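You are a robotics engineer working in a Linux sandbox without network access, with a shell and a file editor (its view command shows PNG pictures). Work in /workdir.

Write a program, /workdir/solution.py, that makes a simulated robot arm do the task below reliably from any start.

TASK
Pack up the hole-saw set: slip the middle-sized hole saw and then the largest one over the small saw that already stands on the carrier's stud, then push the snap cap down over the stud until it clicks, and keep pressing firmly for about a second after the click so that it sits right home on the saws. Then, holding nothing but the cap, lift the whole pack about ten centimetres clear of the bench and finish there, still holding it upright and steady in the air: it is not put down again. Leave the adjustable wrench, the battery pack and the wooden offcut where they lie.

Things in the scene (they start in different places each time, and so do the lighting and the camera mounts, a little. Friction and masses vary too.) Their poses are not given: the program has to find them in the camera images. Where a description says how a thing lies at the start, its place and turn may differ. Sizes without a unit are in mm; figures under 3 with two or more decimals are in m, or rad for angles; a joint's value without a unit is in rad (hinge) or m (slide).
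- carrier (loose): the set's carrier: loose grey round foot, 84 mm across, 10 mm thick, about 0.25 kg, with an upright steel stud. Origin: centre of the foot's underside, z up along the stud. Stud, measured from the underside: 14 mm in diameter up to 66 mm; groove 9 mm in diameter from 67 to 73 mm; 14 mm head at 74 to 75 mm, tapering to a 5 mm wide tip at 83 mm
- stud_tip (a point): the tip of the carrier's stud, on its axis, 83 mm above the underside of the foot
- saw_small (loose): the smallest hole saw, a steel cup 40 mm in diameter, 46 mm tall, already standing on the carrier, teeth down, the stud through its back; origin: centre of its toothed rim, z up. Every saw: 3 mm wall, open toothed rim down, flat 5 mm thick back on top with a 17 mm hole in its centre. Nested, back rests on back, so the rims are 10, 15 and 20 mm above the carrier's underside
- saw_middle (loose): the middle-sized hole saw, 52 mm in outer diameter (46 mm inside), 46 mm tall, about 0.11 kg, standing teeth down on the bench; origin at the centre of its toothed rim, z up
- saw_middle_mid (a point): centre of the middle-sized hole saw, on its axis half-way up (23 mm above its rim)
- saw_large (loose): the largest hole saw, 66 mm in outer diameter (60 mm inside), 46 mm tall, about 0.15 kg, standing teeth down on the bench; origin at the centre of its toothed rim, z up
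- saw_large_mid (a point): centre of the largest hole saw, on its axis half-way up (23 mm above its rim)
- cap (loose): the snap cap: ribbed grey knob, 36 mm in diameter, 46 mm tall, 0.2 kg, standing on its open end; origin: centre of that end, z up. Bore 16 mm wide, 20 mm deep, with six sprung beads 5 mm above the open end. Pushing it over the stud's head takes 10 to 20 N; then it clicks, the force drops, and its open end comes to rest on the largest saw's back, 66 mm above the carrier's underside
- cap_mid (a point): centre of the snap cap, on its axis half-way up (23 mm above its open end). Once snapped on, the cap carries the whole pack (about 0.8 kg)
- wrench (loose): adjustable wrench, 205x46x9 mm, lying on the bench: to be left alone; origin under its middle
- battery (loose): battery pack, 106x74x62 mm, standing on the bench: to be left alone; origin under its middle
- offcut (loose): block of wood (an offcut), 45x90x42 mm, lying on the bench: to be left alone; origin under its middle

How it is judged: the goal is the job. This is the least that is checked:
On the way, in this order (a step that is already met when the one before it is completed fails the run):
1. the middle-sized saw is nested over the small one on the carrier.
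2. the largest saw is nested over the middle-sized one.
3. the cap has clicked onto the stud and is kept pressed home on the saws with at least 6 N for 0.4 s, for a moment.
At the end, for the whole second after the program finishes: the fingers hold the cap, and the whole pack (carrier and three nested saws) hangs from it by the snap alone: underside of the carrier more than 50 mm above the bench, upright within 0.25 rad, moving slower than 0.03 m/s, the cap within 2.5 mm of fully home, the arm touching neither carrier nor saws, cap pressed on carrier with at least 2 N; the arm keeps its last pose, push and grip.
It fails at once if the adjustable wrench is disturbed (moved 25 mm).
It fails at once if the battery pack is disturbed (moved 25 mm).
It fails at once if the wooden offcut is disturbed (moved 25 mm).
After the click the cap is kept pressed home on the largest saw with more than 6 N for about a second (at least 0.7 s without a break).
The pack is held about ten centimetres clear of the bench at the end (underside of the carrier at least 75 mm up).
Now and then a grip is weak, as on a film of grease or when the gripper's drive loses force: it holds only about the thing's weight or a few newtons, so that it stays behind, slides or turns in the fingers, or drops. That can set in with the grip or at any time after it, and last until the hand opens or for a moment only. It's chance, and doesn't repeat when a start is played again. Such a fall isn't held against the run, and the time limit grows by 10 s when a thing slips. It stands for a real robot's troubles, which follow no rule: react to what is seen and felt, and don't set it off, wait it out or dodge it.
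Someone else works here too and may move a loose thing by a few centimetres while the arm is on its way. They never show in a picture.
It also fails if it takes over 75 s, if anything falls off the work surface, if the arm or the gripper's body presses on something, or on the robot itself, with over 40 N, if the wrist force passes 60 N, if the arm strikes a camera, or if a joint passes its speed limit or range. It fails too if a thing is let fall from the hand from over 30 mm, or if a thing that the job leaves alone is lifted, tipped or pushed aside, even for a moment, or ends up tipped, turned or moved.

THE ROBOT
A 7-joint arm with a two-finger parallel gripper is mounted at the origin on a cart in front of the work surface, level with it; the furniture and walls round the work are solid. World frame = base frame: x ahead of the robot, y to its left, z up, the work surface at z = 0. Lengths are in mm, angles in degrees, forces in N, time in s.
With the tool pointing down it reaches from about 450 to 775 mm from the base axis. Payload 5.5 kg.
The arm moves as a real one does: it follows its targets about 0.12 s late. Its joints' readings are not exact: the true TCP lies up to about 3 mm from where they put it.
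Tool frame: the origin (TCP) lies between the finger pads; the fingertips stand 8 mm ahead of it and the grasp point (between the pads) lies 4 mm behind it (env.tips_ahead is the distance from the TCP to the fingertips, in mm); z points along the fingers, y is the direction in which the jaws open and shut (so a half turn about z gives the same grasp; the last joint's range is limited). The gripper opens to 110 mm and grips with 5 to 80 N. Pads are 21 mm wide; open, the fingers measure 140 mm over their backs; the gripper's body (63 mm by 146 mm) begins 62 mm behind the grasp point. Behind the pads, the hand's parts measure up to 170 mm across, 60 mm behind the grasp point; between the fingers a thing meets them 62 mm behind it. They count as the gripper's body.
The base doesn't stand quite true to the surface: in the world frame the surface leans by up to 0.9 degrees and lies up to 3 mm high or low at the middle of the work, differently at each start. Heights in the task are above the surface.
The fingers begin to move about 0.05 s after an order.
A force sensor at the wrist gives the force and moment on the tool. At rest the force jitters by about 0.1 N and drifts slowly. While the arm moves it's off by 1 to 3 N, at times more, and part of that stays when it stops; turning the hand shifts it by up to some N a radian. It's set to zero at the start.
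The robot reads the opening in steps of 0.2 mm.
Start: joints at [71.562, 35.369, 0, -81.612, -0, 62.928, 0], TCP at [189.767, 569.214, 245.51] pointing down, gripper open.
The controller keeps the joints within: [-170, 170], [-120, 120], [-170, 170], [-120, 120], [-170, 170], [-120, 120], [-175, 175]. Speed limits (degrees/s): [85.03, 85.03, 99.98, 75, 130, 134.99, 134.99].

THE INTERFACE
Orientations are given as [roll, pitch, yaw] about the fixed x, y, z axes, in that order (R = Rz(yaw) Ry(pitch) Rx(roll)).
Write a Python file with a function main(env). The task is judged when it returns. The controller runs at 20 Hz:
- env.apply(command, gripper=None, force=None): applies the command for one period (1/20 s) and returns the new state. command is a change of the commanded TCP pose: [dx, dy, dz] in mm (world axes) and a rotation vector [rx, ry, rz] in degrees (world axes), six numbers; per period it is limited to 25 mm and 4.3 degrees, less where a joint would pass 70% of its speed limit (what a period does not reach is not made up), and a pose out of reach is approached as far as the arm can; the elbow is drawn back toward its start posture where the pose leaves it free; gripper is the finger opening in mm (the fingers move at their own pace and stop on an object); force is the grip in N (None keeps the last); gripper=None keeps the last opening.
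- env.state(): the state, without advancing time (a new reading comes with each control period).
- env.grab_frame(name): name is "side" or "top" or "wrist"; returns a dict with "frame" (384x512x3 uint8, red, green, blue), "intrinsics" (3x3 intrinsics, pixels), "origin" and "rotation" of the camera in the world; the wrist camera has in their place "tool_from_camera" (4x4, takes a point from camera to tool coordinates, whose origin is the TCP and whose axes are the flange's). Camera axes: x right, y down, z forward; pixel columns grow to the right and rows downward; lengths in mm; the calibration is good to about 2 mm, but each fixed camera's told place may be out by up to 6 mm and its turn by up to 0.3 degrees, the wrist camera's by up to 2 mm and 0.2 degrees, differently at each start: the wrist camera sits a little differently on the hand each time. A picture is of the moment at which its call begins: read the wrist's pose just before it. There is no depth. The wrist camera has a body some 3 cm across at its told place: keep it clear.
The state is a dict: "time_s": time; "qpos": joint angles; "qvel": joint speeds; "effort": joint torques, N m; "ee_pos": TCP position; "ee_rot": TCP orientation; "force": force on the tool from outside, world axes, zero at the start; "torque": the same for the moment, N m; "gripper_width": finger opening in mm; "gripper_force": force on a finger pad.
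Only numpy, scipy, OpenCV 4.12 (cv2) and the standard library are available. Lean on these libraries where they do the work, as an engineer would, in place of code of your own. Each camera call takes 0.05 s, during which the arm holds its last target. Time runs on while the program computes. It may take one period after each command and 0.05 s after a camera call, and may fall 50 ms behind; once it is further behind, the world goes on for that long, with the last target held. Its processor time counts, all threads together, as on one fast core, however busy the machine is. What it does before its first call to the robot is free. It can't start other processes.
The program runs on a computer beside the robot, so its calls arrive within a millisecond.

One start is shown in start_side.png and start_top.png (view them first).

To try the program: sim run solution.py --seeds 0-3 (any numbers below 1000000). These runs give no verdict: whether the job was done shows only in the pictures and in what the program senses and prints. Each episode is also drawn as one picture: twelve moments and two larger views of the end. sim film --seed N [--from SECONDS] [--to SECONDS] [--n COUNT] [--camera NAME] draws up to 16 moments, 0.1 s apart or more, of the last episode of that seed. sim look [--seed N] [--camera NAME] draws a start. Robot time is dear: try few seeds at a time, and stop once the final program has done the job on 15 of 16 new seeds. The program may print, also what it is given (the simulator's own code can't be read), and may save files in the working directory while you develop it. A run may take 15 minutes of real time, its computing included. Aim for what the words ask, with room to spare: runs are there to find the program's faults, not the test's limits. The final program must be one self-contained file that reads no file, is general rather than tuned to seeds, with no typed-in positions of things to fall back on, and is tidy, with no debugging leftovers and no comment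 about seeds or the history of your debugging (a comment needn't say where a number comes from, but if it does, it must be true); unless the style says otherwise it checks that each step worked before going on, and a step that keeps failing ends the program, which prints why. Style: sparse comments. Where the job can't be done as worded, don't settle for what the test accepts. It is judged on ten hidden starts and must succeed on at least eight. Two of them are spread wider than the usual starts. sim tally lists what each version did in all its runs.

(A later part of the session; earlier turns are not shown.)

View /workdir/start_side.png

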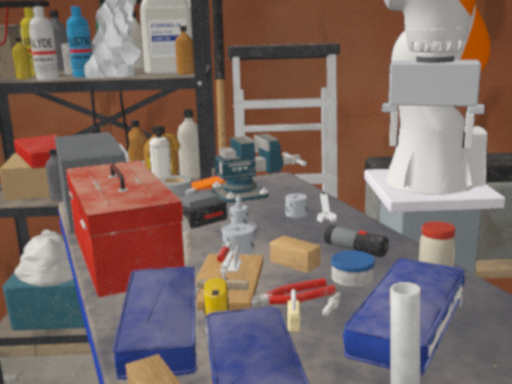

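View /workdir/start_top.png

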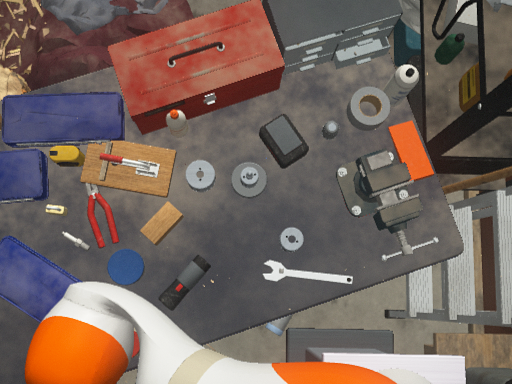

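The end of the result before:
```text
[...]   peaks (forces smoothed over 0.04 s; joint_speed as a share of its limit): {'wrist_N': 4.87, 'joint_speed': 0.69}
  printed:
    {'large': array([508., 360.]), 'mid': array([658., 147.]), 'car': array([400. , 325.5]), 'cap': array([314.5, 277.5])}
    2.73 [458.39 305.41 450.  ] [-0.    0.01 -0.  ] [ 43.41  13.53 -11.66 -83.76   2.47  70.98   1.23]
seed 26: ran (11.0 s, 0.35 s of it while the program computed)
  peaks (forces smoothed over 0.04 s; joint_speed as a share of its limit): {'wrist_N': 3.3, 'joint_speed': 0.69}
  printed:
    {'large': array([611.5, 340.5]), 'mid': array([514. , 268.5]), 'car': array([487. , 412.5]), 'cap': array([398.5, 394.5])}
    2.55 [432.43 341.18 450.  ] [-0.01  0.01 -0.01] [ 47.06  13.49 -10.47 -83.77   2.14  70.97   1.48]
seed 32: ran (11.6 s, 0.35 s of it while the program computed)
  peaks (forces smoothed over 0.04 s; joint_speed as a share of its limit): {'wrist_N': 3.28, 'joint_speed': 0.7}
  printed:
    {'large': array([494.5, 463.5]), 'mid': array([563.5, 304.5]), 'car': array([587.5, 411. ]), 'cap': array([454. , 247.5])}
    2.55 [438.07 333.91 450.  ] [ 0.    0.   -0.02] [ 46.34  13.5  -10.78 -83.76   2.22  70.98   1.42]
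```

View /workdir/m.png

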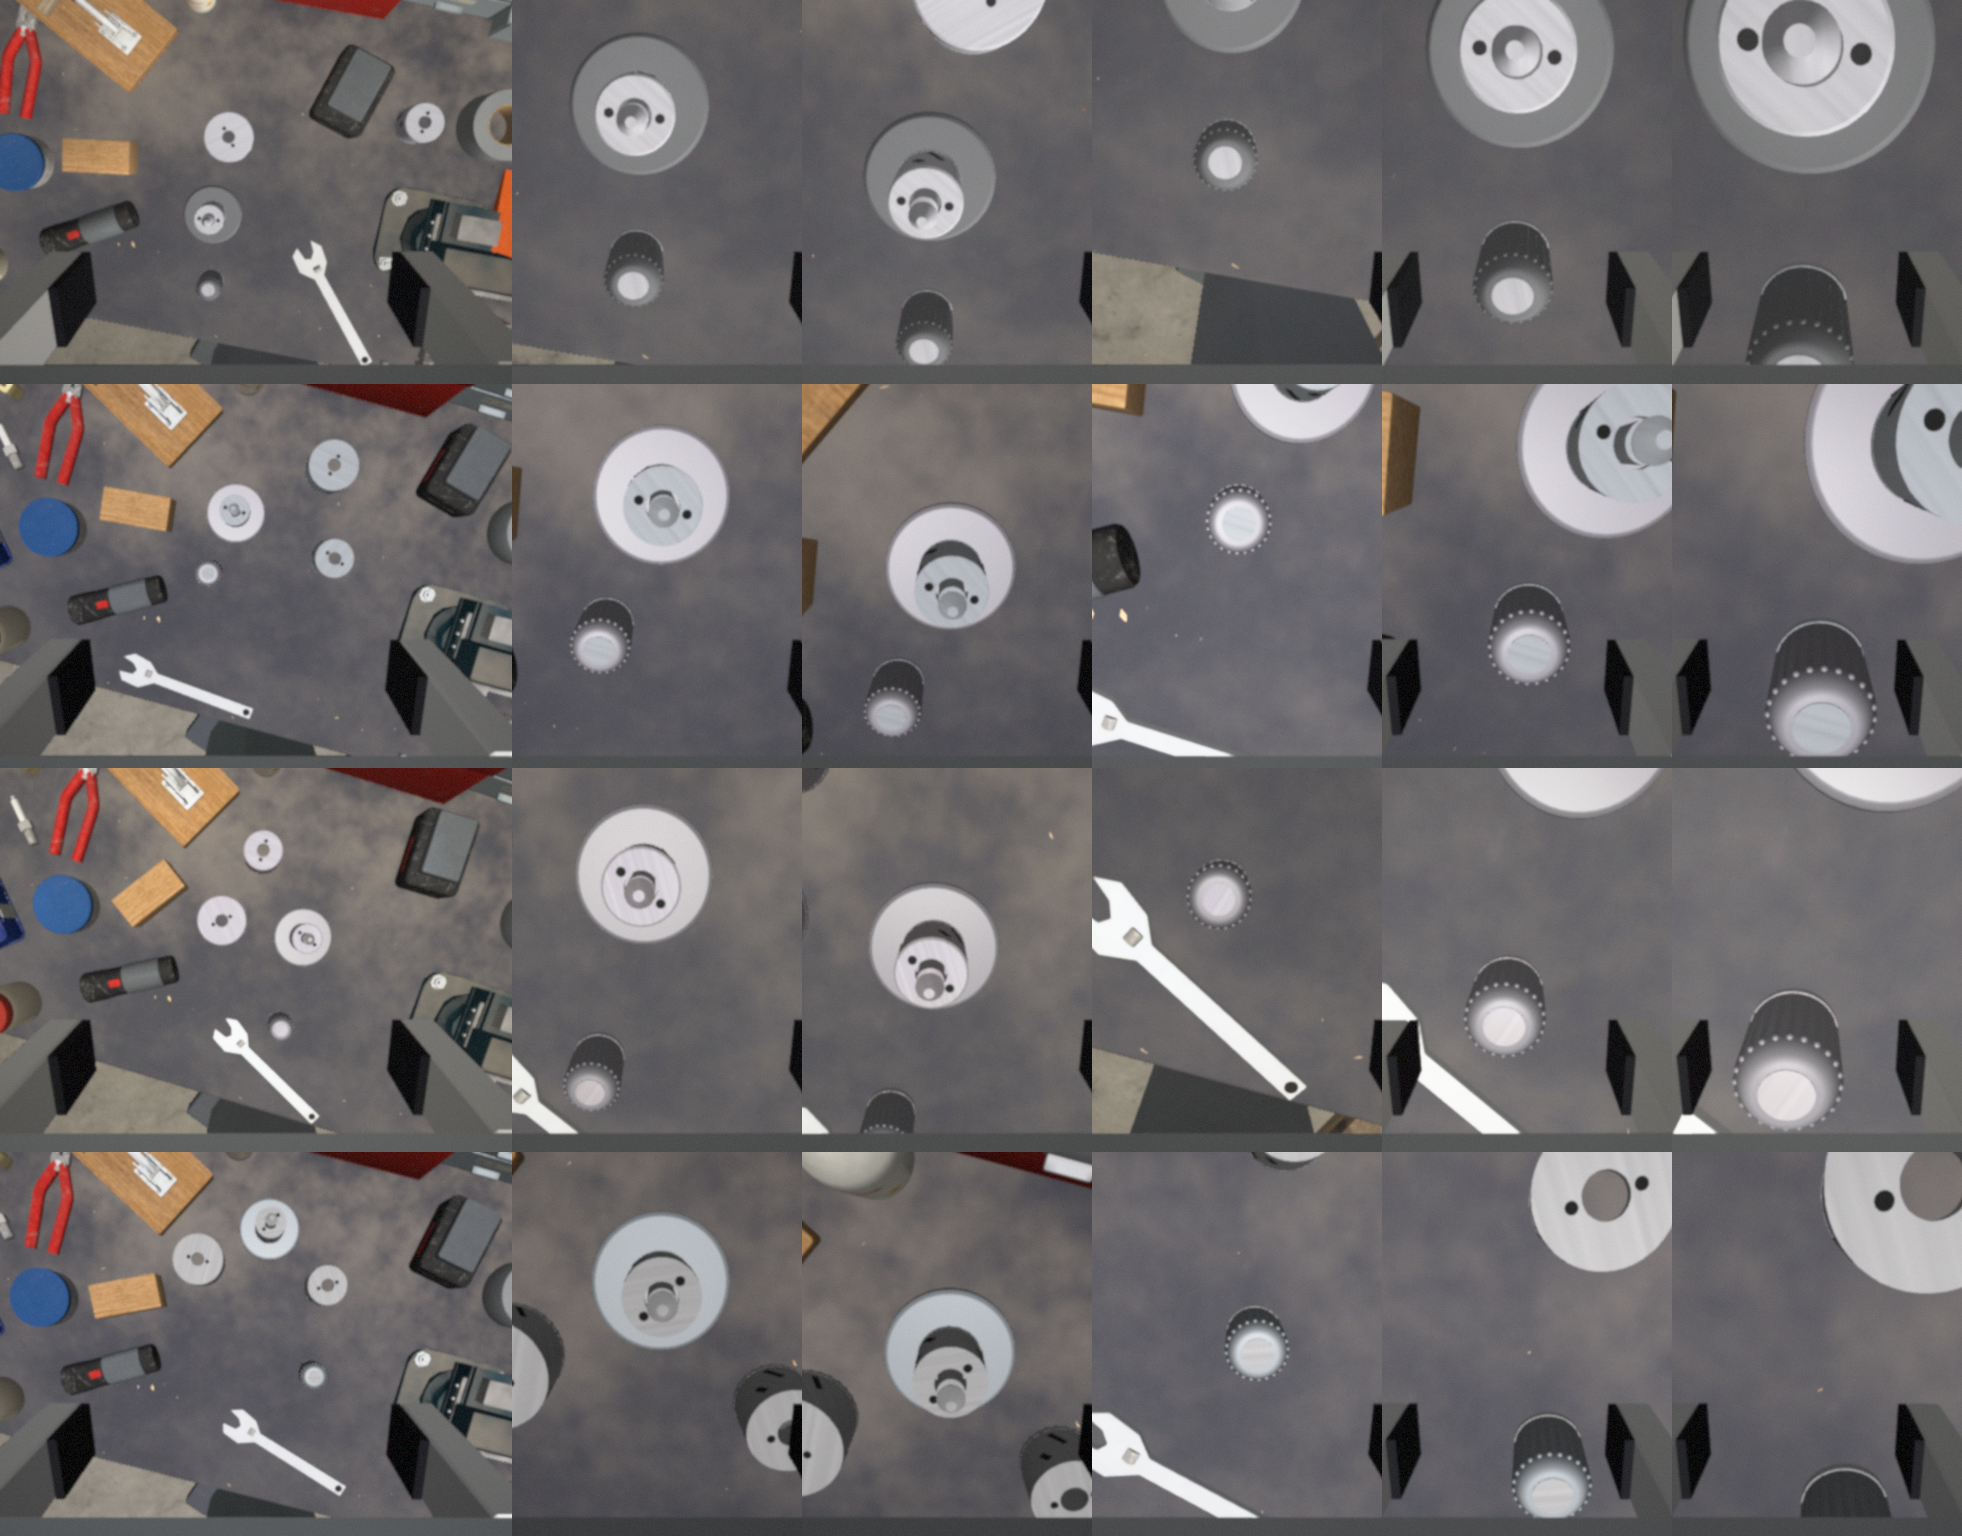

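```bash
cd /workdir; cat > t4.py <<'E'
import glob,time
exec(open('t1.py').read().split("V={n")[0])
from scipy.ndimage import maximum_filter
def dots(v,c,r,w):
    t=np.arange(-24,24,.2);X,Y=np.meshgrid(t,t);im=v.sample(c+np.dstack([X,Y,0*X]))
    g=cv2.GaussianBlur(im,(0,0),2.5);xx,yy,xy=cv2.Sobel(g,-1,2,0),cv2.Sobel(g,-1,0,2),cv2.Sobel(g,-1,1,1)
    b=-(xx+yy)/2-np.hypot((xx-yy)/2,xy)
    band=abs(np.hypot(X,Y)-r)<w
    ok=(b==maximum_filter(b,13))&band&(b>.25*b[band].max())
    return c+np.c_[X[ok],Y[ok],0*X[ok]]-v.c
hs=[]
for f in sorted(glob.glob('d/p2_*')):
    o,P=pickle.load(open(f,'rb'));V={n:View(f,s) for n,c,s,f in o if c=='wrist'};F={n:f for n,c,s,f in o}
    # coarse: brightest blob
    v=V['capoff'];t=np.arange(-45,45,.5);X,Y=np.meshgrid(P['cap'][0]+t,P['cap'][1]+t);im=v.sample(np.dstack([X,Y,0*X+44]))
    d=cv2.GaussianBlur(np.minimum(im,180),(0,0),14)-cv2.GaussianBlur(np.minimum(im,180),(0,0),30);k=np.unravel_index(d.argmax(),d.shape)
    c=v.c+(np.array([X[k],Y[k],44])-v.c)*(v.c[2]-35)/(v.c[2]-44)
    p=np.r_[c,17.5];names=['capoff','cap110','cap70']
    for w in (3,3,2,1.5):
        E=[dots(V[n],p[:3],p[3],w) for n in names]
        r=least_squares(lambda p:np.concatenate([res(V[n],e,p[:3],p[3]) for n,e in zip(names,E)]),p,loss='cauchy',f_scale=.3);p=r.x
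    print('dots',p,[len(e) for e in E],np.median(abs(r.fun)))
    for n,e in zip(names,E): print('    ',least_squares(lambda q:res(V[n],e,q,17.3),p[:3],loss='cauchy',f_scale=.3).x)
    q=np.r_[p[:2],p[2]+11,9]
    sg=1 if len(hs)!=1 else -1
    for w in (2,2,1):
        E=[edges(V[n],q[:3],q[3],sg,w) for n in names]
        r=least_squares(lambda p:np.concatenate([res(V[n],e,p[:3],p[3]) for n,e in zip(names,E)]),q,loss='cauchy',f_scale=.3);q=r.x
    print('disc',q)
    a,b=V['st1'],V['st-1'];t0=time.process_time();base=(b.c-a.c)@a.R;print('base',base)
    sg=cv2.StereoSGBM_create(32,48,7,P1=8*3*49//4,P2=32*3*49//2,disp12MaxDiff=1,uniquenessRatio=10,speckleWindowSize=100,speckleRange=1,mode=cv2.STEREO_SGBM_MODE_HH4)
    L,R=[cv2.copyMakeBorder(cv2.GaussianBlur(F[n]['frame'],(0,0),.8),0,0,80,0,cv2.BORDER_REPLICATE) for n in ('st1','st-1')]
    d=sg.compute(L,R)[:,80:]/16.;Z=a.K[0,0]*base[0]/np.maximum(d,1)
    u,w=np.meshgrid(np.arange(512),np.arange(384));W=a.c+(np.dstack([u,w,u*0+1])@np.linalg.inv(a.K).T*Z[...,None])@a.R.T
    print(time.process_time()-t0)
    h=cv2.applyColorMap(np.clip((W[...,2]+20)*1.3,0,255).astype('u1'),cv2.COLORMAP_TURBO);h[d<32]=0
    hs.append(np.hstack([F['st1']['frame'][...,::-1],h]))
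cv2.imwrite('m.png',np.vstack([np.hstack(hs[:2]),np.hstack(hs[2:])]))
E
python3 t4.py
```

View /workdir/m.png

```text
dots [318.9  285.56  41.98  17.11] [16, 13, 17] 0.08785531400527447
     [318.48 285.24  39.94]
     [318.25 285.37  40.77]
     [317.82 284.96  39.9 ]
disc [318.83 285.57  47.18   9.01]
base [59.98 -0.03 -0.07]
0.0741667239999999
dots [406.86 388.58  40.26  17.07] [24, 24, 23] 0.08817951140220259
     [406.63 388.14  37.44]
     [405.98 388.13  37.84]
     [405.89 387.9   37.87]
disc [406.89 388.46  44.45   9.  ]
base [59.98 -0.02 -0.07]
0.07185364500000002
dots [375.91 261.27  37.96  17.02] [24, 20, 20] 0.07041996229385639
     [375.61 261.02  34.95]
     [374.76 260.74  34.69]
     [374.74 260.61  35.  ]
disc [375.03 262.88  47.07  10.54]
base [59.99 -0.02 -0.07]
0.05733555400000001
dots [455.72 237.26  43.94  17.07] [24, 19, 20] 0.13666226675044157
     [455.36 236.46  41.58]
     [454.5  236.47  41.36]
     [454.32 236.17  41.5 ]
disc [456.15 237.63  54.01  11.93]
base [59.98 -0.02 -0.08]
0.06251445500000008
```

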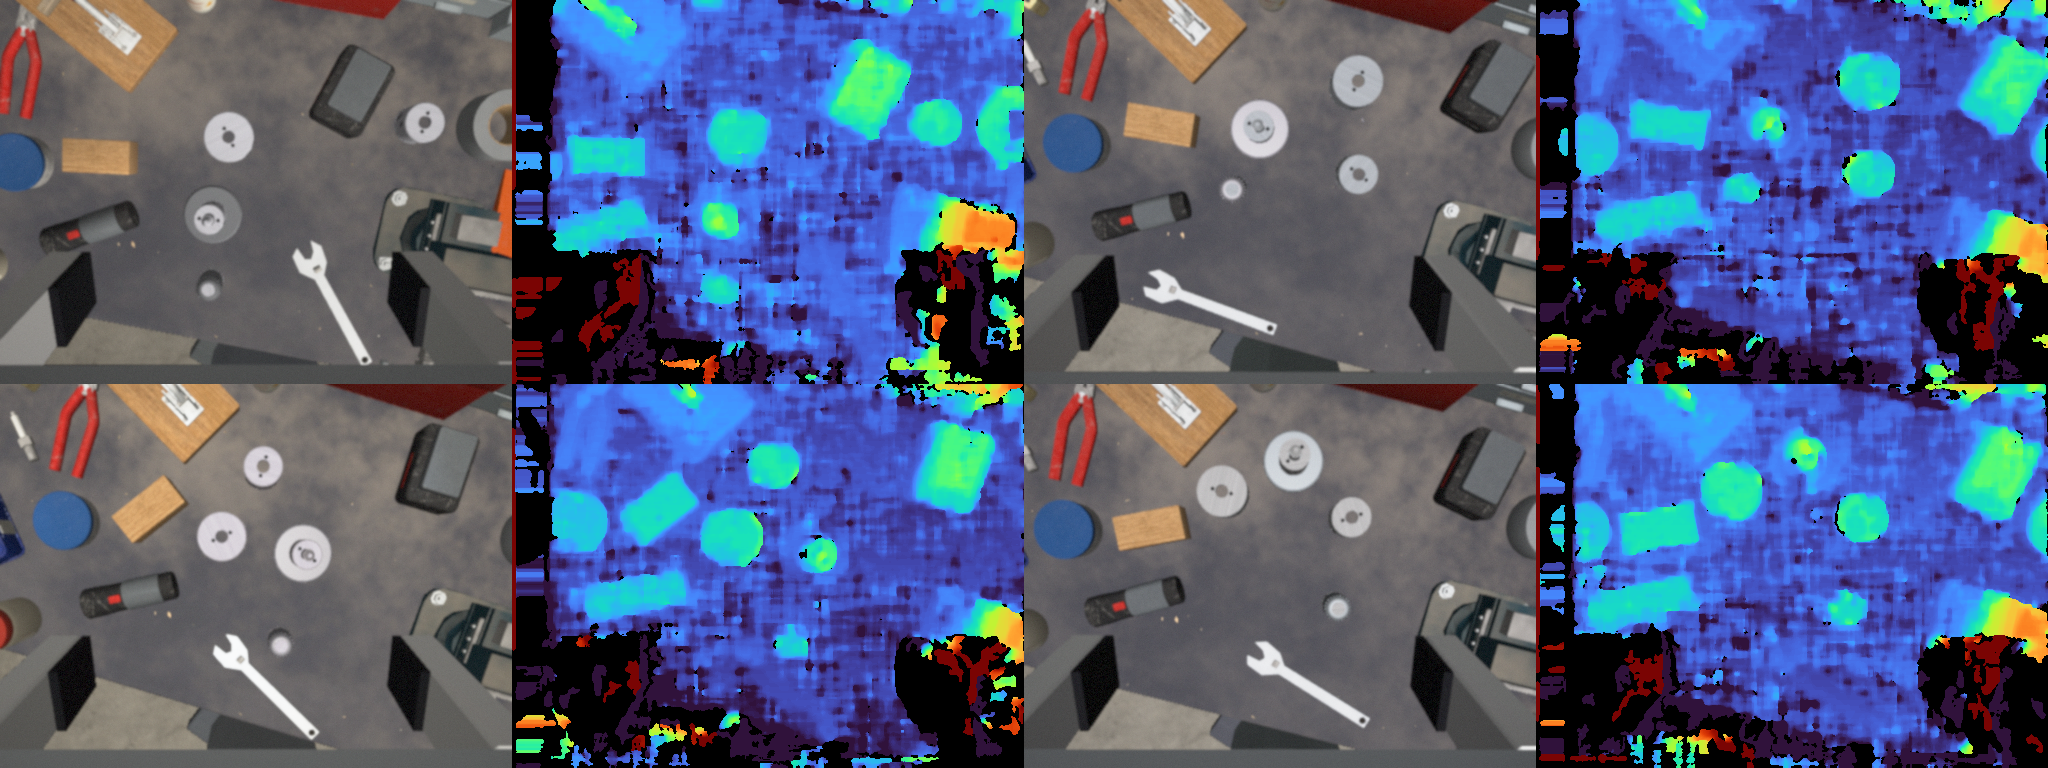

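```bash
cd /workdir; cat > solution.py <<'E'
"""Nest two hole saws on their carrier, snap the cap on and lift the pack by the cap.

Units: mm, degrees, N. A part's position is the centre of its underside.
"""
from dataclasses import dataclass

import cv2
import numpy as np
from scipy.ndimage import gaussian_filter1d, maximum_filter
from scipy.optimize import least_squares
from scipy.spatial.transform import Rotation

RATE = 20
UP = np.array([0.0, 0.0, 1.0])
REACH = (415.0, 785.0)
OPEN = 110.0
HEIGHT = 46.0          # of each saw and of the cap
STUD_TIP = 83.0
GRASP_HEIGHT = 29.0    # TCP above the underside of the part it holds
TRAVEL_HEIGHT = 125.0  # TCP above the bench; a held part clears the stud
PACK_LIFT = 103.0
CARRY_GRIP = 16.0      # light, so that a jammed part slides before the wrist is overloaded
PRESS_GRIP = 70.0
ATTEMPTS = 5

# Ring kinds: brighter inside, darker inside, no edge at all, a circle of bright dots.
BRIGHT, DARK, PLAIN, DOTS = 1, -1, 0, 2


class Fault(Exception):
    """A step did not work."""


@dataclass(eq=False)
class Part:
    name: str
    radius: float
    cues: list               # (radius, height, kind, weight), for the coarse search
    rings: list              # (radius, height, kind), for the exact fit
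    seat: float = 0.0        # height of its underside in the finished pack
    pos: np.ndarray = None


def make_saw(name, radius, seat):
    cues = [(radius, HEIGHT, BRIGHT, 0.65), (8.5, HEIGHT, DARK, 0.35), (0.7 * radius, HEIGHT, PLAIN, 0.3)]
    return Part(name, radius, cues, [(radius - 0.2, HEIGHT, BRIGHT), (8.4, HEIGHT, DARK)], seat)


def make_cap():
    cues = [(10, HEIGHT, BRIGHT, 0.3), (14, 43, BRIGHT, 0.6), (31, 43, PLAIN, 0.4), (38, 43, PLAIN, 0.4)]
    return Part("cap", 18.0, cues, [(17.05, 41.0, DOTS)], 66.0)


def make_carrier():
    cues = [(41, 10, BRIGHT, 0.7), (20, 56, BRIGHT, 0.3), (52, 0, PLAIN, 0.2)]
    return Part("carrier", 42.0, cues, [(41.0, 10.0, BRIGHT)])


def rotation(rpy):
    return Rotation.from_euler("xyz", rpy, degrees=True)


def circle(count):
    a = np.linspace(0, 2 * np.pi, count, endpoint=False)
    return np.c_[np.cos(a), np.sin(a), np.zeros(count)]


def heading(degrees):
    return np.array([np.cos(np.radians(degrees)), np.sin(np.radians(degrees)), 0.0])


def azimuth(p):
    return np.degrees(np.arctan2(p[1], p[0]))


def gap(a, b):
    return np.hypot(a[0] - b[0], a[1] - b[1])


def at_height(p, z):
    return np.array([p[0], p[1], z])


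def level_grid(centre, half, step):
    t = np.arange(-half, half + step / 2, step)
    x, y = np.meshgrid(t, t)
    return centre + np.dstack([x, y, np.zeros_like(x)])


class View:
    """One calibrated picture."""

    def __init__(self, shot, state):
        self.frame, self.K = shot["frame"], shot["intrinsics"]
        self.grey = cv2.GaussianBlur(np.log(self.frame.mean(2, dtype=np.float32) + 10), (0, 0), 0.7)
        self.clear = np.ones(self.grey.shape, np.uint8)
        self.tcp, self.tool = state["ee_pos"], rotation(state["ee_rot"]).as_matrix()
        self.opening = state["gripper_width"]
        if "tool_from_camera" in shot:
            mount = shot["tool_from_camera"]
            self.R, self.origin = self.tool @ mount[:3, :3], self.tcp + self.tool @ mount[:3, 3]
            self.clear[int(self.K[1, 2] + 0.4 * self.K[1, 1]):] = 0  # the gripper's body
        else:
            self.R, self.origin = rotation(shot["rotation"]).as_matrix(), shot["origin"]

    def pixels(self, points):
        q = (points - self.origin) @ (self.R @ self.K.T)
        return (q[..., :2] / q[..., 2:]).astype(np.float32)

    def sample(self, points):
        px = self.pixels(points)
        return (cv2.remap(self.grey, px, None, cv2.INTER_LINEAR, borderMode=cv2.BORDER_REPLICATE),
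                cv2.remap(self.clear, px, None, cv2.INTER_NEAREST) > 0)

    def hide(self, points):
        cv2.fillConvexPoly(self.clear, cv2.convexHull(self.pixels(points).astype(np.int32)), 0)

    def hide_fingers(self):
        inner = self.opening / 2 - 2
        for side in (-1, 1):
            box = [(x, side * y, z) for x in (-14, 14) for y in (inner, inner + 24) for z in (-60, 10)]
            self.hide(self.tcp + np.array(box) @ self.tool.T)

    def hide_cylinder(self, base, radius):
        rim = base + (radius + 1.5) * circle(24)
        self.hide(np.vstack([rim, rim + HEIGHT * UP]))

    def search(self, cues, centre, half, step):
        """Likely positions at the height of `centre`, best first."""
        grid, score = level_grid(centre, half + 45, step), 0
        slopes = {}
        for radius, height, kind, weight in cues:
            if height not in slopes:
                grey, clear = self.sample(grid + height * UP)
                gx, gy = (cv2.Sobel(grey, -1, *d, scale=1 / (8 * step)) for d in ((1, 0), (0, 1)))
                scale = clear / np.sqrt(gx ** 2 + gy ** 2 + 0.03 ** 2)
                slopes[height] = gx * scale, gy * scale
            gx, gy = slopes[height]
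            kx, ky, _ = level_grid(0, (radius // step + 3) * step, step).transpose(2, 0, 1)
            distance = np.hypot(kx, ky) + 1e-9
            band = np.exp(-0.5 * ((distance - radius) / (0.6 * step)) ** 2)
            band *= weight / band.sum()
            if kind == PLAIN:
                score -= cv2.filter2D(np.hypot(gx, gy), -1, band)
            else:
                band *= kind / distance
                score -= cv2.filter2D(gx, -1, band * kx) + cv2.filter2D(gy, -1, band * ky)
        peak = (score == maximum_filter(score, int(16 / step))) & (score > 0.1)
        peak &= np.abs(grid - centre).max(2) <= half
        peak &= np.abs(np.hypot(grid[..., 0], grid[..., 1]) - np.mean(REACH)) < np.ptp(REACH) / 2 + 30
        return grid[peak][np.argsort(-score[peak])]

    def ring_points(self, centre, radius, kind, slack):
        """Image evidence of a level ring, as points on its plane, and how many could have been seen."""
        if kind == DOTS:
            grid = level_grid(centre, radius + 5, 0.25)
            grey, clear = self.sample(grid)
            grey = cv2.GaussianBlur(grey, (0, 0), 2)
            xx, yy, xy = (cv2.Sobel(grey, -1, *d) for d in ((2, 0), (0, 2), (1, 1)))
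            blob = -(xx + yy) / 2 - np.hypot((xx - yy) / 2, xy)
            blob *= clear & (np.abs(np.linalg.norm(grid - centre, axis=2) - radius) < slack)
            found = (blob == maximum_filter(blob, 11)) & (blob > max(0.2 * blob.max(), 0.01))
            return grid[found], max(14, found.sum())
        spokes, offsets = circle(90), np.arange(-slack, slack + 0.05, 0.1)
        points = centre + spokes[:, None] * (radius + offsets)[:, None]
        grey, clear = self.sample(points)
        slope = -kind * gaussian_filter1d(grey, 2, axis=1, order=1, mode="nearest") / 0.1
        best, seen = slope.argmax(1), clear.all(1)
        found = seen & (best > 1) & (best < len(offsets) - 2) & (slope.max(1) > 0.025)
        return points[np.arange(len(best)), best][found], max(30, seen.sum())

    def ring_errors(self, points, centre, radius):
        rays = points - self.origin
        hits = self.origin + rays * ((centre[2] - self.origin[2]) / rays[:, 2:])
        return np.linalg.norm(hits - centre, axis=1) - radius

    def fit(self, rings, guess, z_range, support=0.55, slack=3.0):
        """Position of an upright part within z_range of the guess's height, or None if it is not there."""
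        pos = np.array(guess, float)
        stiffness = 0.02 if z_range else 30.0
        for width in (slack, 2.0, 1.4):
            evidence = [self.ring_points(pos + h * UP, r, kind, width) for r, h, kind in rings]
            if min(len(points) for points, _ in evidence) < 6:
                return None

            def errors(p):
                return [self.ring_errors(points, p + h * UP, r) for (points, _), (r, h, _) in zip(evidence, rings)]

            pos = least_squares(lambda p: np.r_[np.concatenate(errors(p)), np.full(8, stiffness * (p[2] - guess[2]))],
                                pos, loss="soft_l1", f_scale=0.2, max_nfev=15, xtol=1e-5).x
        agreed = min(np.sum(np.abs(e) < 0.6) / count for e, (_, count) in zip(errors(pos), evidence))
        return pos if agreed >= support and abs(pos[2] - guess[2]) <= z_range + 0.5 else None


def stereo_cloud(left, right):
    """World points from two wrist pictures taken a pure sideways step apart."""
    baseline = np.linalg.norm(right.origin - left.origin)
    least = int(left.K[0, 0] * baseline / (1.25 * left.origin[2]))
    pad = least + 32
    matcher = cv2.StereoSGBM_create(least, 32, 7, P1=300, P2=2400, disp12MaxDiff=1, uniquenessRatio=10,
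                                    speckleWindowSize=100, speckleRange=1, mode=cv2.STEREO_SGBM_MODE_HH4)
    pair = [cv2.copyMakeBorder(cv2.GaussianBlur(v.frame, (0, 0), 0.8), 0, 0, pad, 0, cv2.BORDER_REPLICATE)
            for v in (left, right)]
    disparity = matcher.compute(*pair)[:, pad:] / 16
    v, u = np.nonzero((disparity > least) & (left.clear > 0))
    d = disparity[v, u]
    seen = (u > pad) & (right.clear[v, (u - d).astype(int)] > 0)
    rays = np.c_[u, v, np.ones_like(u)][seen] @ np.linalg.inv(left.K).T
    return left.origin + (rays * (left.K[0, 0] * baseline / d[seen, None])) @ left.R.T


class Arm:
    """Keeps track of the commanded pose and moves it smoothly."""

    def __init__(self, env):
        self.env, self.state = env, env.state()
        self.pos, self.rot = self.state["ee_pos"].copy(), rotation(self.state["ee_rot"])
        self.yaw, self.tilt = self.state["ee_rot"][2], 0.0
        self.opening, self.grip = OPEN, CARRY_GRIP
        self.held_width = None

    def step(self, pos=None):
        pos, rot = self.pos if pos is None else pos, rotation([180, self.tilt, self.yaw])
        command = np.r_[pos - self.pos, (rot * self.rot.inv()).as_rotvec(degrees=True)]
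        self.state = self.env.apply(command, gripper=self.opening, force=self.grip)
        self.pos, self.rot = pos, rot
        if self.held_width and self.state["gripper_width"] < self.held_width - 4:
            self.held_width = None
            raise Fault("the part slipped out of the fingers")

    def wait(self, seconds):
        for _ in range(round(seconds * RATE)):
            self.step()

    def halt(self):
        self.step(self.state["ee_pos"].copy())

    def glide(self, goal, yaw=None, tilt=0.0, speed=330.0):
        """Interpolates round the base, which keeps the path within reach."""
        start = np.array([np.hypot(*self.pos[:2]), azimuth(self.pos), self.pos[2], self.yaw, self.tilt])
        end = np.array([np.clip(np.hypot(*goal[:2]), *REACH), azimuth(goal), goal[2],
                        self.yaw if yaw is None else yaw, tilt])
        change, far = end - start, max(start[0], end[0])
        length = np.linalg.norm([change[0], np.radians(change[1]) * far, change[2]])
        radial_speed = np.interp(far, [550, 780], [250, 160])
        cruise = max(length / speed, abs(change[0]) / radial_speed, np.hypot(*change[3:]) / 78)
        ramp = np.hanning(int(np.clip(1.2 * np.sqrt(length), 2, 8)) + 2)[1:-1]
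        profile = np.convolve(np.ones(max(1, int(np.ceil(cruise * RATE)))), ramp).cumsum()
        rest = self.state["force"]
        for share in profile / profile[-1]:
            reach, angle, z, self.yaw, self.tilt = start + share * change
            self.step(reach * heading(angle) + z * UP)
            push = self.state["force"] - rest
            if np.linalg.norm(push) > 14 and push @ (goal - self.state["ee_pos"]) < 0:
                self.halt()
                raise Fault("the hand ran into something")

    def settle(self):
        """Waits for the arm to stop, and makes up what the controller's speed limit cut off."""
        for _ in range(14):
            self.step()
            if np.abs(self.state["qvel"]).max() < 0.7:
                break
        if np.linalg.norm(self.state["ee_pos"] - self.pos) > 1.2:
            self.wait(0.15)
            goal, self.pos, self.rot = self.pos, self.state["ee_pos"].copy(), rotation(self.state["ee_rot"])
            self.glide(goal, tilt=self.tilt)
            self.wait(0.25)

    def feel_down(self, z, speed, rest):
        """Descends to z, yielding sideways; stops and returns True on meeting something."""
        while self.pos[2] > z + 1e-6:
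            self.step(self.pos + self.give(rest) - min(speed / RATE, self.pos[2] - z) * UP)
            if self.state["force"][2] - rest[2] > 6:
                self.halt()
                return True
        return False

    def give(self, rest):
        side = at_height(self.state["force"] - rest, 0)
        size = np.linalg.norm(side)
        return side / size * min(0.012 * (size - 3), 0.25) if size > 3 else np.zeros(3)

    def press(self, force, rest):
        """One period of pressing downward; returns the force felt."""
        error = force - (self.state["force"][2] - rest[2])
        self.step(self.pos + self.give(rest) - np.clip(0.007 * error, -0.3, 0.2) * UP)
        return self.state["force"][2] - rest[2]

    def picture(self, name="wrist"):
        self.step()
        return View(self.env.grab_frame(name), self.state)


class Job:
    def __init__(self, env):
        self.arm = Arm(env)
        self.carrier, self.cap = make_carrier(), make_cap()
        self.middle, self.large = make_saw("middle saw", 26.0, 15.0), make_saw("large saw", 33.0, 20.0)
        self.top_saw = make_saw("small saw", 20.0, 10.0)
        self.top_offset = np.zeros(3)  # of the uppermost saw from the centre of the foot
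        self.loose = [self.middle, self.large, self.cap]
        self.clutter = np.empty((0, 3))
        self.held = None
        self.in_hand = None            # where the camera sees the held part, in tool coordinates

    @property
    def bench(self):
        return self.carrier.pos[2]

    def say(self, text):
        print(f"{self.arm.state['time_s']:5.1f} s  {text}")

    # Seeing

    def look(self):
        self.arm.settle()
        view = self.arm.picture()
        view.hide_fingers()
        return view

    def spot(self, view, part, around, half=60.0, z_range=9.0):
        """Looks for a part near a place and updates its position."""
        others = [p.pos for p in self.loose + [self.carrier] if p is not part]
        for guess in view.search(part.cues, around, half, 1.5)[:3]:
            if all(gap(guess, other) > 20 for other in others):
                pos = view.fit(part.rings, guess, z_range)
                if pos is not None:
                    part.pos = pos
                    return True
        return False

    def overview(self):
        """Three wrist pictures from high over the parts, each a sideways step from the last."""
        angles = [azimuth(p.pos) for p in self.loose + [self.carrier]]
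        angle = (min(angles) + max(angles)) / 2
        views = []
        for side in (75, 0, -75):
            self.arm.glide(560 * heading(angle) + side * heading(angle + 90) + 520 * UP, angle - 180, 19.0, 400)
            views.append(self.look())
        return views

    def survey(self):
        top, parts = self.arm.picture("top"), self.loose + [self.carrier]
        for part in parts:
            found = top.search(part.cues, np.mean(REACH) * heading(azimuth(top.origin) - 15), 330, 1.5)
            if not len(found):
                raise Fault(f"the top camera does not show the {part.name}")
            part.pos = found[0]
        views = self.overview()
        for part in parts:
            any(self.spot(view, part, part.pos, 45, 0) for view in (views[1], views[0], views[2]))
        cloud = np.vstack([stereo_cloud(*views[:2]), stereo_cloud(*views[1:])])
        keep = (cloud[:, 2] > 27) & (cloud[:, 2] < 220)
        for part in parts:
            keep &= np.hypot(*(cloud - part.pos)[:, :2].T) > part.radius + 13
        cells, counts = np.unique(np.round(cloud[keep] / [4, 4, 10]), axis=0, return_counts=True)
        self.clutter = cells[counts >= 3] * [4, 4, 10]

    def best_yaw(self, part, tcp, opening):
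        """The turn of the hand that leaves fingers, body and camera the most room at tcp."""
        points = [self.clutter]
        for other in self.loose:
            if other is not part and other is not self.held:
                points.append(other.pos + other.radius * circle(60) + HEIGHT * UP)
        if part is not self.carrier and gap(part.pos, self.carrier.pos) > 20:
            top = self.top_saw
            points.append(self.carrier.pos + top.radius * circle(60) + (top.seat + HEIGHT) * UP)
        points = np.vstack(points) - tcp
        points = points[np.hypot(*points[:, :2].T) < 125]
        neutral = azimuth(tcp) - 180
        yaws = neutral + np.arange(-160, 161, 5.0)
        if abs(self.arm.yaw - neutral) < 160:
            yaws = np.r_[yaws, self.arm.yaw]
        cos, sin = np.cos(np.radians(yaws))[:, None], np.sin(np.radians(yaws))[:, None]
        x, y = points[:, 0] * cos + points[:, 1] * sin, points[:, 0] * sin - points[:, 1] * cos
        cost = 0.004 * np.abs(yaws - self.arm.yaw) + 0.002 * np.abs(yaws - neutral)
        # Centre x, half length, half width and underside of the fingers, the body and the camera.
        for centre, half_x, half_y, under in ((0, 12, opening / 2 + 15, -8), (0, 32, 85, 60), (-55, 37, 24, 110)):
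            outside = [np.abs(x - centre) - half_x, np.abs(y) - half_y, np.broadcast_to(under - points[:, 2], x.shape)]
            cost += np.exp(-np.linalg.norm(np.maximum(outside, 0), axis=0) / 3).sum(1)
        return yaws[cost.argmin()]

    def hover(self, part):
        tcp = part.pos + GRASP_HEIGHT * UP
        self.arm.glide(at_height(tcp, self.bench + TRAVEL_HEIGHT), self.best_yaw(part, tcp, 2 * part.radius + 18))

    def find(self, part, z_range=9.0):
        """Brings the empty hand over a part, searching the whole bench if it is not where it was."""
        self.hover(part)
        view = self.look()
        if self.spot(view, part, at_height(part.pos, self.bench), 75, z_range):
            return view
        self.say(f"searching for the {part.name}")
        last = part.pos
        self.arm.glide(at_height(self.arm.pos, 220))
        for high in self.overview()[::-1]:
            for guess in high.search(part.cues, at_height(last, self.bench), 260, 1.5)[:1]:
                part.pos = guess
                self.hover(part)
                view = self.look()
                if self.spot(view, part, guess, 75, z_range):
                    return view
        part.pos = last
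        raise Fault(f"the {part.name} is not to be seen standing upright")

    def gauge_carrier(self):
        """Triangulates the foot's height from two pictures; its apparent size depends on the light."""
        carrier, arm = self.carrier, self.arm
        views = [self.find(carrier, 12.0)]
        first = carrier.pos
        for shift in (35 * heading(arm.yaw) + 40 * heading(azimuth(first) + 90), 0):
            arm.glide(at_height(carrier.pos + shift, TRAVEL_HEIGHT))
            views.append(self.look())
            if not self.spot(views[-1], carrier, carrier.pos, 60, 12):
                raise Fault("lost sight of the carrier")
        if gap(first, carrier.pos) > 4:
            raise Fault("the carrier moved")
        radius, height, kind = carrier.rings[0]
        edges = [view.ring_points(carrier.pos + height * UP, radius, kind, 2.0)[0] for view in views]
        fit = least_squares(
            lambda p: np.concatenate([v.ring_errors(e, p[:3] + height * UP, p[3]) for v, e in zip(views, edges)]),
            np.r_[carrier.pos, radius], loss="soft_l1", f_scale=0.2).x
        carrier.pos, carrier.rings = fit[:3], [(fit[3], height, kind)]
        carrier.cues = [(fit[3], height, BRIGHT, 1.0)]
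        small = views[-1].fit(self.top_saw.rings[:1], carrier.pos + self.top_saw.seat * UP, 0, 0.3)
        if small is not None and gap(small, carrier.pos) < 3:
            self.top_offset = at_height(small - carrier.pos, 0)

    def track_carrier(self, view):
        before = self.carrier.pos
        if not self.spot(view, self.carrier, before, 60, 0):
            return False
        self.carrier.pos[2] = before[2]
        if gap(before, self.carrier.pos) > 4:
            self.top_offset = np.zeros(3)
        return True

    def inspect_stack(self):
        """A picture from straight over the carrier, with the hand empty."""
        self.hover(self.carrier)
        for _ in range(3):
            view = self.look()
            if not self.track_carrier(view):
                self.find(self.carrier, 0)
            elif gap(self.carrier.pos, self.arm.pos) < 12:
                return view
            self.hover(self.carrier)
        raise Fault("lost sight of the carrier")

    def is_nested(self, saw):
        view = self.inspect_stack()
        pos = view.fit(saw.rings[:1], self.carrier.pos + saw.seat * UP, 4.0, 0.5)
        if pos is None or gap(pos, self.carrier.pos) > 4:
            return False
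        self.top_saw, self.top_offset = saw, at_height(pos - self.carrier.pos, 0)
        self.loose.remove(saw)
        return True

    def check_hand(self, view):
        """Measures the held part afresh; returns how far it has moved in the fingers."""
        expected = view.tcp + view.tool @ self.in_hand
        for slid in (0, 4, 8, 12, 16):
            pos = view.fit(self.held.rings, expected - slid * UP, 5.0, 0.6, 3.5)
            if pos is not None:
                self.in_hand = (pos - view.tcp) @ view.tool
                return pos - expected
        raise Fault(f"the {self.held.name} is not upright in the fingers")

    # Handling

    def held_pos(self):
        return self.arm.state["ee_pos"] + self.arm.rot.apply(self.in_hand)

    def tcp_for(self, pos):
        return pos - self.arm.rot.apply(self.in_hand)

    def grasp(self, part):
        arm = self.arm
        opening = 2 * part.radius + 18
        for _ in range(4):
            aim = part.pos
            yaw = self.best_yaw(part, aim + GRASP_HEIGHT * UP, opening)
            if gap(aim, arm.pos) > 8 or abs(yaw - arm.yaw) > 8:
                arm.glide(at_height(aim, max(arm.pos[2], self.bench + 105)))
                arm.glide(at_height(aim, arm.pos[2]), yaw)
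            arm.opening = opening
            arm.glide(aim + (HEIGHT + 24) * UP, speed=200)
            view = self.look()
            pos = view.fit(part.rings, aim, 5.0)
            if pos is not None:
                part.pos = pos
                if gap(pos, arm.pos) < 3:
                    break
            elif not self.spot(view, part, aim):
                raise Fault(f"lost sight of the {part.name}")
        else:
            raise Fault(f"cannot line up with the {part.name}")
        arm.glide(part.pos + GRASP_HEIGHT * UP, speed=100)
        arm.wait(0.15)
        arm.opening, arm.grip = 0.0, CARRY_GRIP
        arm.wait(0.3)
        width = arm.state["gripper_width"]
        if abs(width - 2 * part.radius) > 4:
            raise Fault(f"the fingers closed to {width:.0f} mm on the {part.name}")
        self.held, arm.held_width = part, width
        self.in_hand = arm.rot.inv().apply(part.pos - arm.state["ee_pos"])
        self.check_hand(arm.picture())

    def pick(self, part):
        view = self.find(part)
        for other in self.loose:
            if other is not part and gap(other.pos, part.pos) < 140:
                self.spot(view, other, other.pos)
        if gap(self.carrier.pos, part.pos) < 140:
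            self.track_carrier(view)
        self.grasp(part)
        self.arm.glide(self.arm.pos + 15 * UP, speed=100)
        self.arm.wait(0.05)
        if np.linalg.norm(self.check_hand(self.arm.picture())) > 1.5:
            raise Fault(f"the {part.name} slides in the fingers")
        self.arm.glide(at_height(self.arm.pos, self.bench + TRAVEL_HEIGHT), speed=250)

    def line_up(self):
        """Brings the held part over the stud, by where one picture shows both of them."""
        arm, part = self.arm, self.held
        for _ in range(4):
            yaw = self.best_yaw(self.carrier, self.carrier.pos + (part.seat + GRASP_HEIGHT) * UP, 2 * part.radius + 14)
            aim = self.carrier.pos + 0.6 * self.top_offset + (TRAVEL_HEIGHT - GRASP_HEIGHT) * UP
            arm.glide(aim - rotation([180, 0, yaw]).apply(self.in_hand), yaw)
            arm.settle()
            view = arm.picture()
            self.check_hand(view)
            view.hide_fingers()
            view.hide_cylinder(self.held_pos(), part.radius)
            if not self.track_carrier(view):
                arm.glide(arm.pos + 50 * heading(arm.yaw) + 50 * UP)
                view = self.look()
                view.hide_cylinder(self.held_pos(), part.radius)
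                if not self.track_carrier(view):
                    break
                continue
            aim = self.carrier.pos + 0.6 * self.top_offset
            if gap(aim, self.held_pos()) < 4:
                arm.glide(self.tcp_for(aim + (STUD_TIP + 6) * UP))
                return
        raise Fault("cannot line up with the carrier")

    def lower(self, stages):
        """Lowers the held part through (height over the bench, speed) stages; returns where it touched."""
        rest = self.arm.state["force"]
        for height, speed in stages:
            if self.arm.feel_down(self.tcp_for((self.bench + height) * UP)[2], speed, rest):
                return self.held_pos()[2] - self.bench
        return None

    def release(self):
        arm = self.arm
        arm.held_width, self.held = None, None
        arm.opening = min(OPEN, max(arm.opening, arm.state["gripper_width"] + 14))
        arm.wait(0.25)
        arm.glide(at_height(arm.pos, max(arm.pos[2], self.bench + TRAVEL_HEIGHT + 10)), speed=250)
        arm.opening = OPEN

    def recover(self):
        """Sets down whatever is still in the fingers where it came from, and clears the hand."""
        arm, part = self.arm, self.held
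        try:
            if part and arm.held_width:
                arm.grip = CARRY_GRIP
                if gap(arm.pos, part.pos) > 8:
                    arm.glide(at_height(arm.pos, self.bench + TRAVEL_HEIGHT + 20), speed=150)
                    yaw = self.best_yaw(part, part.pos + GRASP_HEIGHT * UP, 2 * part.radius + 18)
                    arm.glide(at_height(part.pos, arm.pos[2]), yaw, speed=200)
                rest, z = arm.state["force"], part.pos[2] + GRASP_HEIGHT
                if not arm.feel_down(z + 28, 120, rest):
                    arm.feel_down(z, 30, rest)
        except Fault as fault:
            self.say(fault)
        if part and not arm.held_width:
            arm.opening = 2 * part.radius + 14
        self.release()

    # Steps

    def nest(self, saw, again):
        if again and self.is_nested(saw):
            return
        self.pick(saw)
        rim = self.top_saw.seat + HEIGHT
        self.line_up()
        touch = self.lower([(rim + 5, 100), (rim - 3, 20), (saw.seat + 30, 60), (saw.seat + 3, 40), (saw.seat - 4, 10)])
        if touch is not None and touch > saw.seat + 3.5:
            raise Fault(f"the {saw.name} caught {touch - saw.seat:.0f} mm above its seat")
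        self.release()
        if not self.is_nested(saw):
            raise Fault(f"the {saw.name} is not on its seat")

    def cap_is_on_stud(self):
        view = self.inspect_stack()
        for height in (0, 6):
            pos = view.fit(self.cap.rings, self.carrier.pos + (self.cap.seat + height) * UP, 6.0)
            if pos is not None:
                self.cap.pos = pos
                return True
        return False

    def press_home(self):
        arm = self.arm
        arm.grip = PRESS_GRIP
        rest, firm, stalled = arm.state["force"], 0, 0
        if self.held_pos()[2] > self.bench + STUD_TIP:
            self.lower([(STUD_TIP + 3, 30), (self.cap.seat + 10, 12)])
        for _ in range(8 * RATE):
            force = arm.press(20 if firm else 30, rest)
            above = self.held_pos()[2] - self.bench - self.cap.seat
            if above < 15:
                self.cap.pos = self.held_pos()
            home = above < 2.8 and force > (10 if firm else 23)
            firm = firm + 1 if home else 0
            stalled = stalled + 1 if force > 26 and not home else 0
            if firm >= 1.2 * RATE:
                while arm.press(0, rest) > 8:
                    pass
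                return
            if above < -4:
                raise Fault("the fingers slide down the cap")
            if stalled > 0.6 * RATE:
                break
        raise Fault("the cap does not go home")

    def lift_pack(self):
        arm = self.arm
        self.check_hand(arm.picture())
        for height in (12, PACK_LIFT):
            goal = self.tcp_for((self.bench + self.cap.seat + height) * UP)
            arm.glide(at_height(arm.pos, goal[2]), speed=110)
            arm.settle()
            view = arm.picture()
            if np.linalg.norm(self.check_hand(view)) > (1.5 if height < PACK_LIFT else 8):
                raise Fault("the cap slides in the fingers")
            if view.fit(self.large.rings[:1], self.held_pos() - HEIGHT * UP, 5.0, 0.4) is None:
                raise Fault("the pack does not hang from the cap")
        arm.wait(0.2)
        if np.linalg.norm(self.check_hand(arm.picture())) > 0.8:
            raise Fault("the cap slides in the fingers")

    def close_and_lift(self, again):
        if again and self.cap_is_on_stud():
            self.grasp(self.cap)
        else:
            self.pick(self.cap)
            self.line_up()
        self.press_home()
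        self.say("cap pressed home")
        self.lift_pack()

    def attempt(self, name, step):
        for count in range(ATTEMPTS):
            try:
                step(count > 0)
                self.say(f"{name}: done")
                return
            except Fault as fault:
                self.say(f"{name}: {fault}")
                self.recover()
        raise Fault(f"{name} failed {ATTEMPTS} times")

    def run(self):
        self.survey()
        self.attempt("measuring the carrier", lambda again: self.gauge_carrier())
        self.attempt("nesting the middle saw", lambda again: self.nest(self.middle, again))
        self.attempt("nesting the large saw", lambda again: self.nest(self.large, again))
        self.attempt("capping and lifting the pack", self.close_and_lift)


def main(env):
    try:
        Job(env).run()
    except Fault as fault:
        print(f"stopped: {fault}")
E
cat > hook.py <<'E'

import pickle as _pk, time as _tm, traceback as _tb
_main=main; _LOG=[]; _J=[]
class _Env:
    def __init__(s,e): s.e=e; s.states=[]; s.frames=[]
    def state(s): return s.e.state()
    def apply(s,*a,**k):
        st=s.e.apply(*a,**k); s.states.append(st); return st
    def grab_frame(s,n):
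        st=s.states[-1]; f=s.e.grab_frame(n); s.frames.append(('%.2f'%st['time_s'],n,st,f)); return f
def _wrap(cls,name):
    fn=getattr(cls,name)
    def w(self,*a,**k):
        if cls is Job and not _J: _J.append(self)
        r=fn(self,*a,**k)
        j=_J[0]
        aa=[getattr(x,'name',x) for x in a if not isinstance(x,(View,list))]
        _LOG.append('%.2f %s %s -> %s | car %s off %s hand %s'%(j.arm.state['time_s'],name,aa,r if not isinstance(r,View) else 'v',j.carrier.pos,j.top_offset,j.in_hand))
        return r
    setattr(cls,name,w)
for _n in 'survey spot best_yaw gauge_carrier check_hand lower is_nested line_up press_home cap_is_on_stud say'.split(): _wrap(Job,_n)
def main(env):
    np.set_printoptions(precision=1,suppress=True)
    e=_Env(env)
    try: _main(e)
    except Exception: print(_tb.format_exc())
    finally:
        tag='%d'%(_tm.time()*10%1e6)
        _pk.dump(dict(states=e.states,frames=e.frames,log=_LOG,clutter=_J[0].clutter if _J else None),open('/workdir/d/r_%s.pkl'%tag,'wb'))
        print('tag',tag,'end z %.1f'%(e.states[-1]['ee_pos'][2]),'F',e.states[-1]['force'])
E
cat > go.sh <<'E'
cd /workdir; cat solution.py hook.py $2 > dev.py; sim run dev.py --seeds $1
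E
cat > L.py <<'E'
import pickle,sys,cv2,numpy as np
np.set_printoptions(precision=1,suppress=True,linewidth=170)
r=pickle.load(open(f'd/r_{sys.argv[1]}.pkl','rb'));a,b=(float(sys.argv[3]),float(sys.argv[4])) if len(sys.argv)>3 else (0,999)
m=sys.argv[2]
if 'l' in m: print('\n'.join(l for l in r['log'] if a<=float(l.split()[0])<=b))
if 's' in m:
    for s in r['states']:
        if a<=s['time_s']<=b: print('%.2f'%s['time_s'],s['ee_pos'],s['force'],'%.1f %.1f'%(s['gripper_width'],s['gripper_force']))
if 'f' in m:
    ims=[]
    for n,c,s,f in r['frames']:
        if a<=float(n)<=b:
            i=f['frame'][...,::-1].copy(); cv2.putText(i,n,(5,25),0,.9,(0,255,255),2); ims.append(i)
    k=4 if len(ims)<=16 else 6
    while len(ims)%k: ims.append(ims[0]*0)
    im=np.vstack([np.hstack(ims[i:i+k]) for i in range(0,len(ims),k)]);cv2.imwrite('m.png',cv2.resize(im,None,fx=3.5/k,fy=3.5/k,interpolation=cv2.INTER_AREA))
if 'p' in m:
    import matplotlib; matplotlib.use('Agg'); import matplotlib.pyplot as P
    S=[s for s in r['states'] if a<=s['time_s']<=b];t=[s['time_s'] for s in S];f,x=P.subplots(3,figsize=(16,9),sharex=True)
    x[0].plot(t,[s['force'] for s in S]);x[1].plot(t,[s['ee_pos'][2] for s in S]);x[2].plot(t,[[s['gripper_width'],s['gripper_force']] for s in S]);[q.grid() for q in x];P.savefig('m2.png')
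E
bash go.sh 0
```

```text
seed 0: stopped at 75.00 s: out of time (75.0 s, 0.71 s of it while the program computed)
  peaks (forces smoothed over 0.04 s; joint_speed as a share of its limit): {'wrist_N': 28.56, 'joint_speed': 0.61}
  printed:
      9.8 s  measuring the carrier: done
     21.1 s  searching for the carrier
     28.3 s  nesting the middle saw: done
     38.9 s  searching for the carrier
     46.3 s  nesting the large saw: the carrier is not to be seen standing upright
     47.4 s  searching for the carrier
     54.8 s  nesting the large saw: the carrier is not to be seen standing upright
     55.9 s  searching for the carrier
     63.2 s  nesting the large saw: the carrier is not to be seen standing upright
     64.3 s  searching for the carrier
     71.6 s  nesting the large saw: the carrier is not to be seen standing upright
     72.7 s  searching for the carrier
    tag 227616 end z 520.0 F [ 2.1 -1.1  1.3]
seed 0 drawn, picture: /workdir/pics/film_7_0.png
1 run
```

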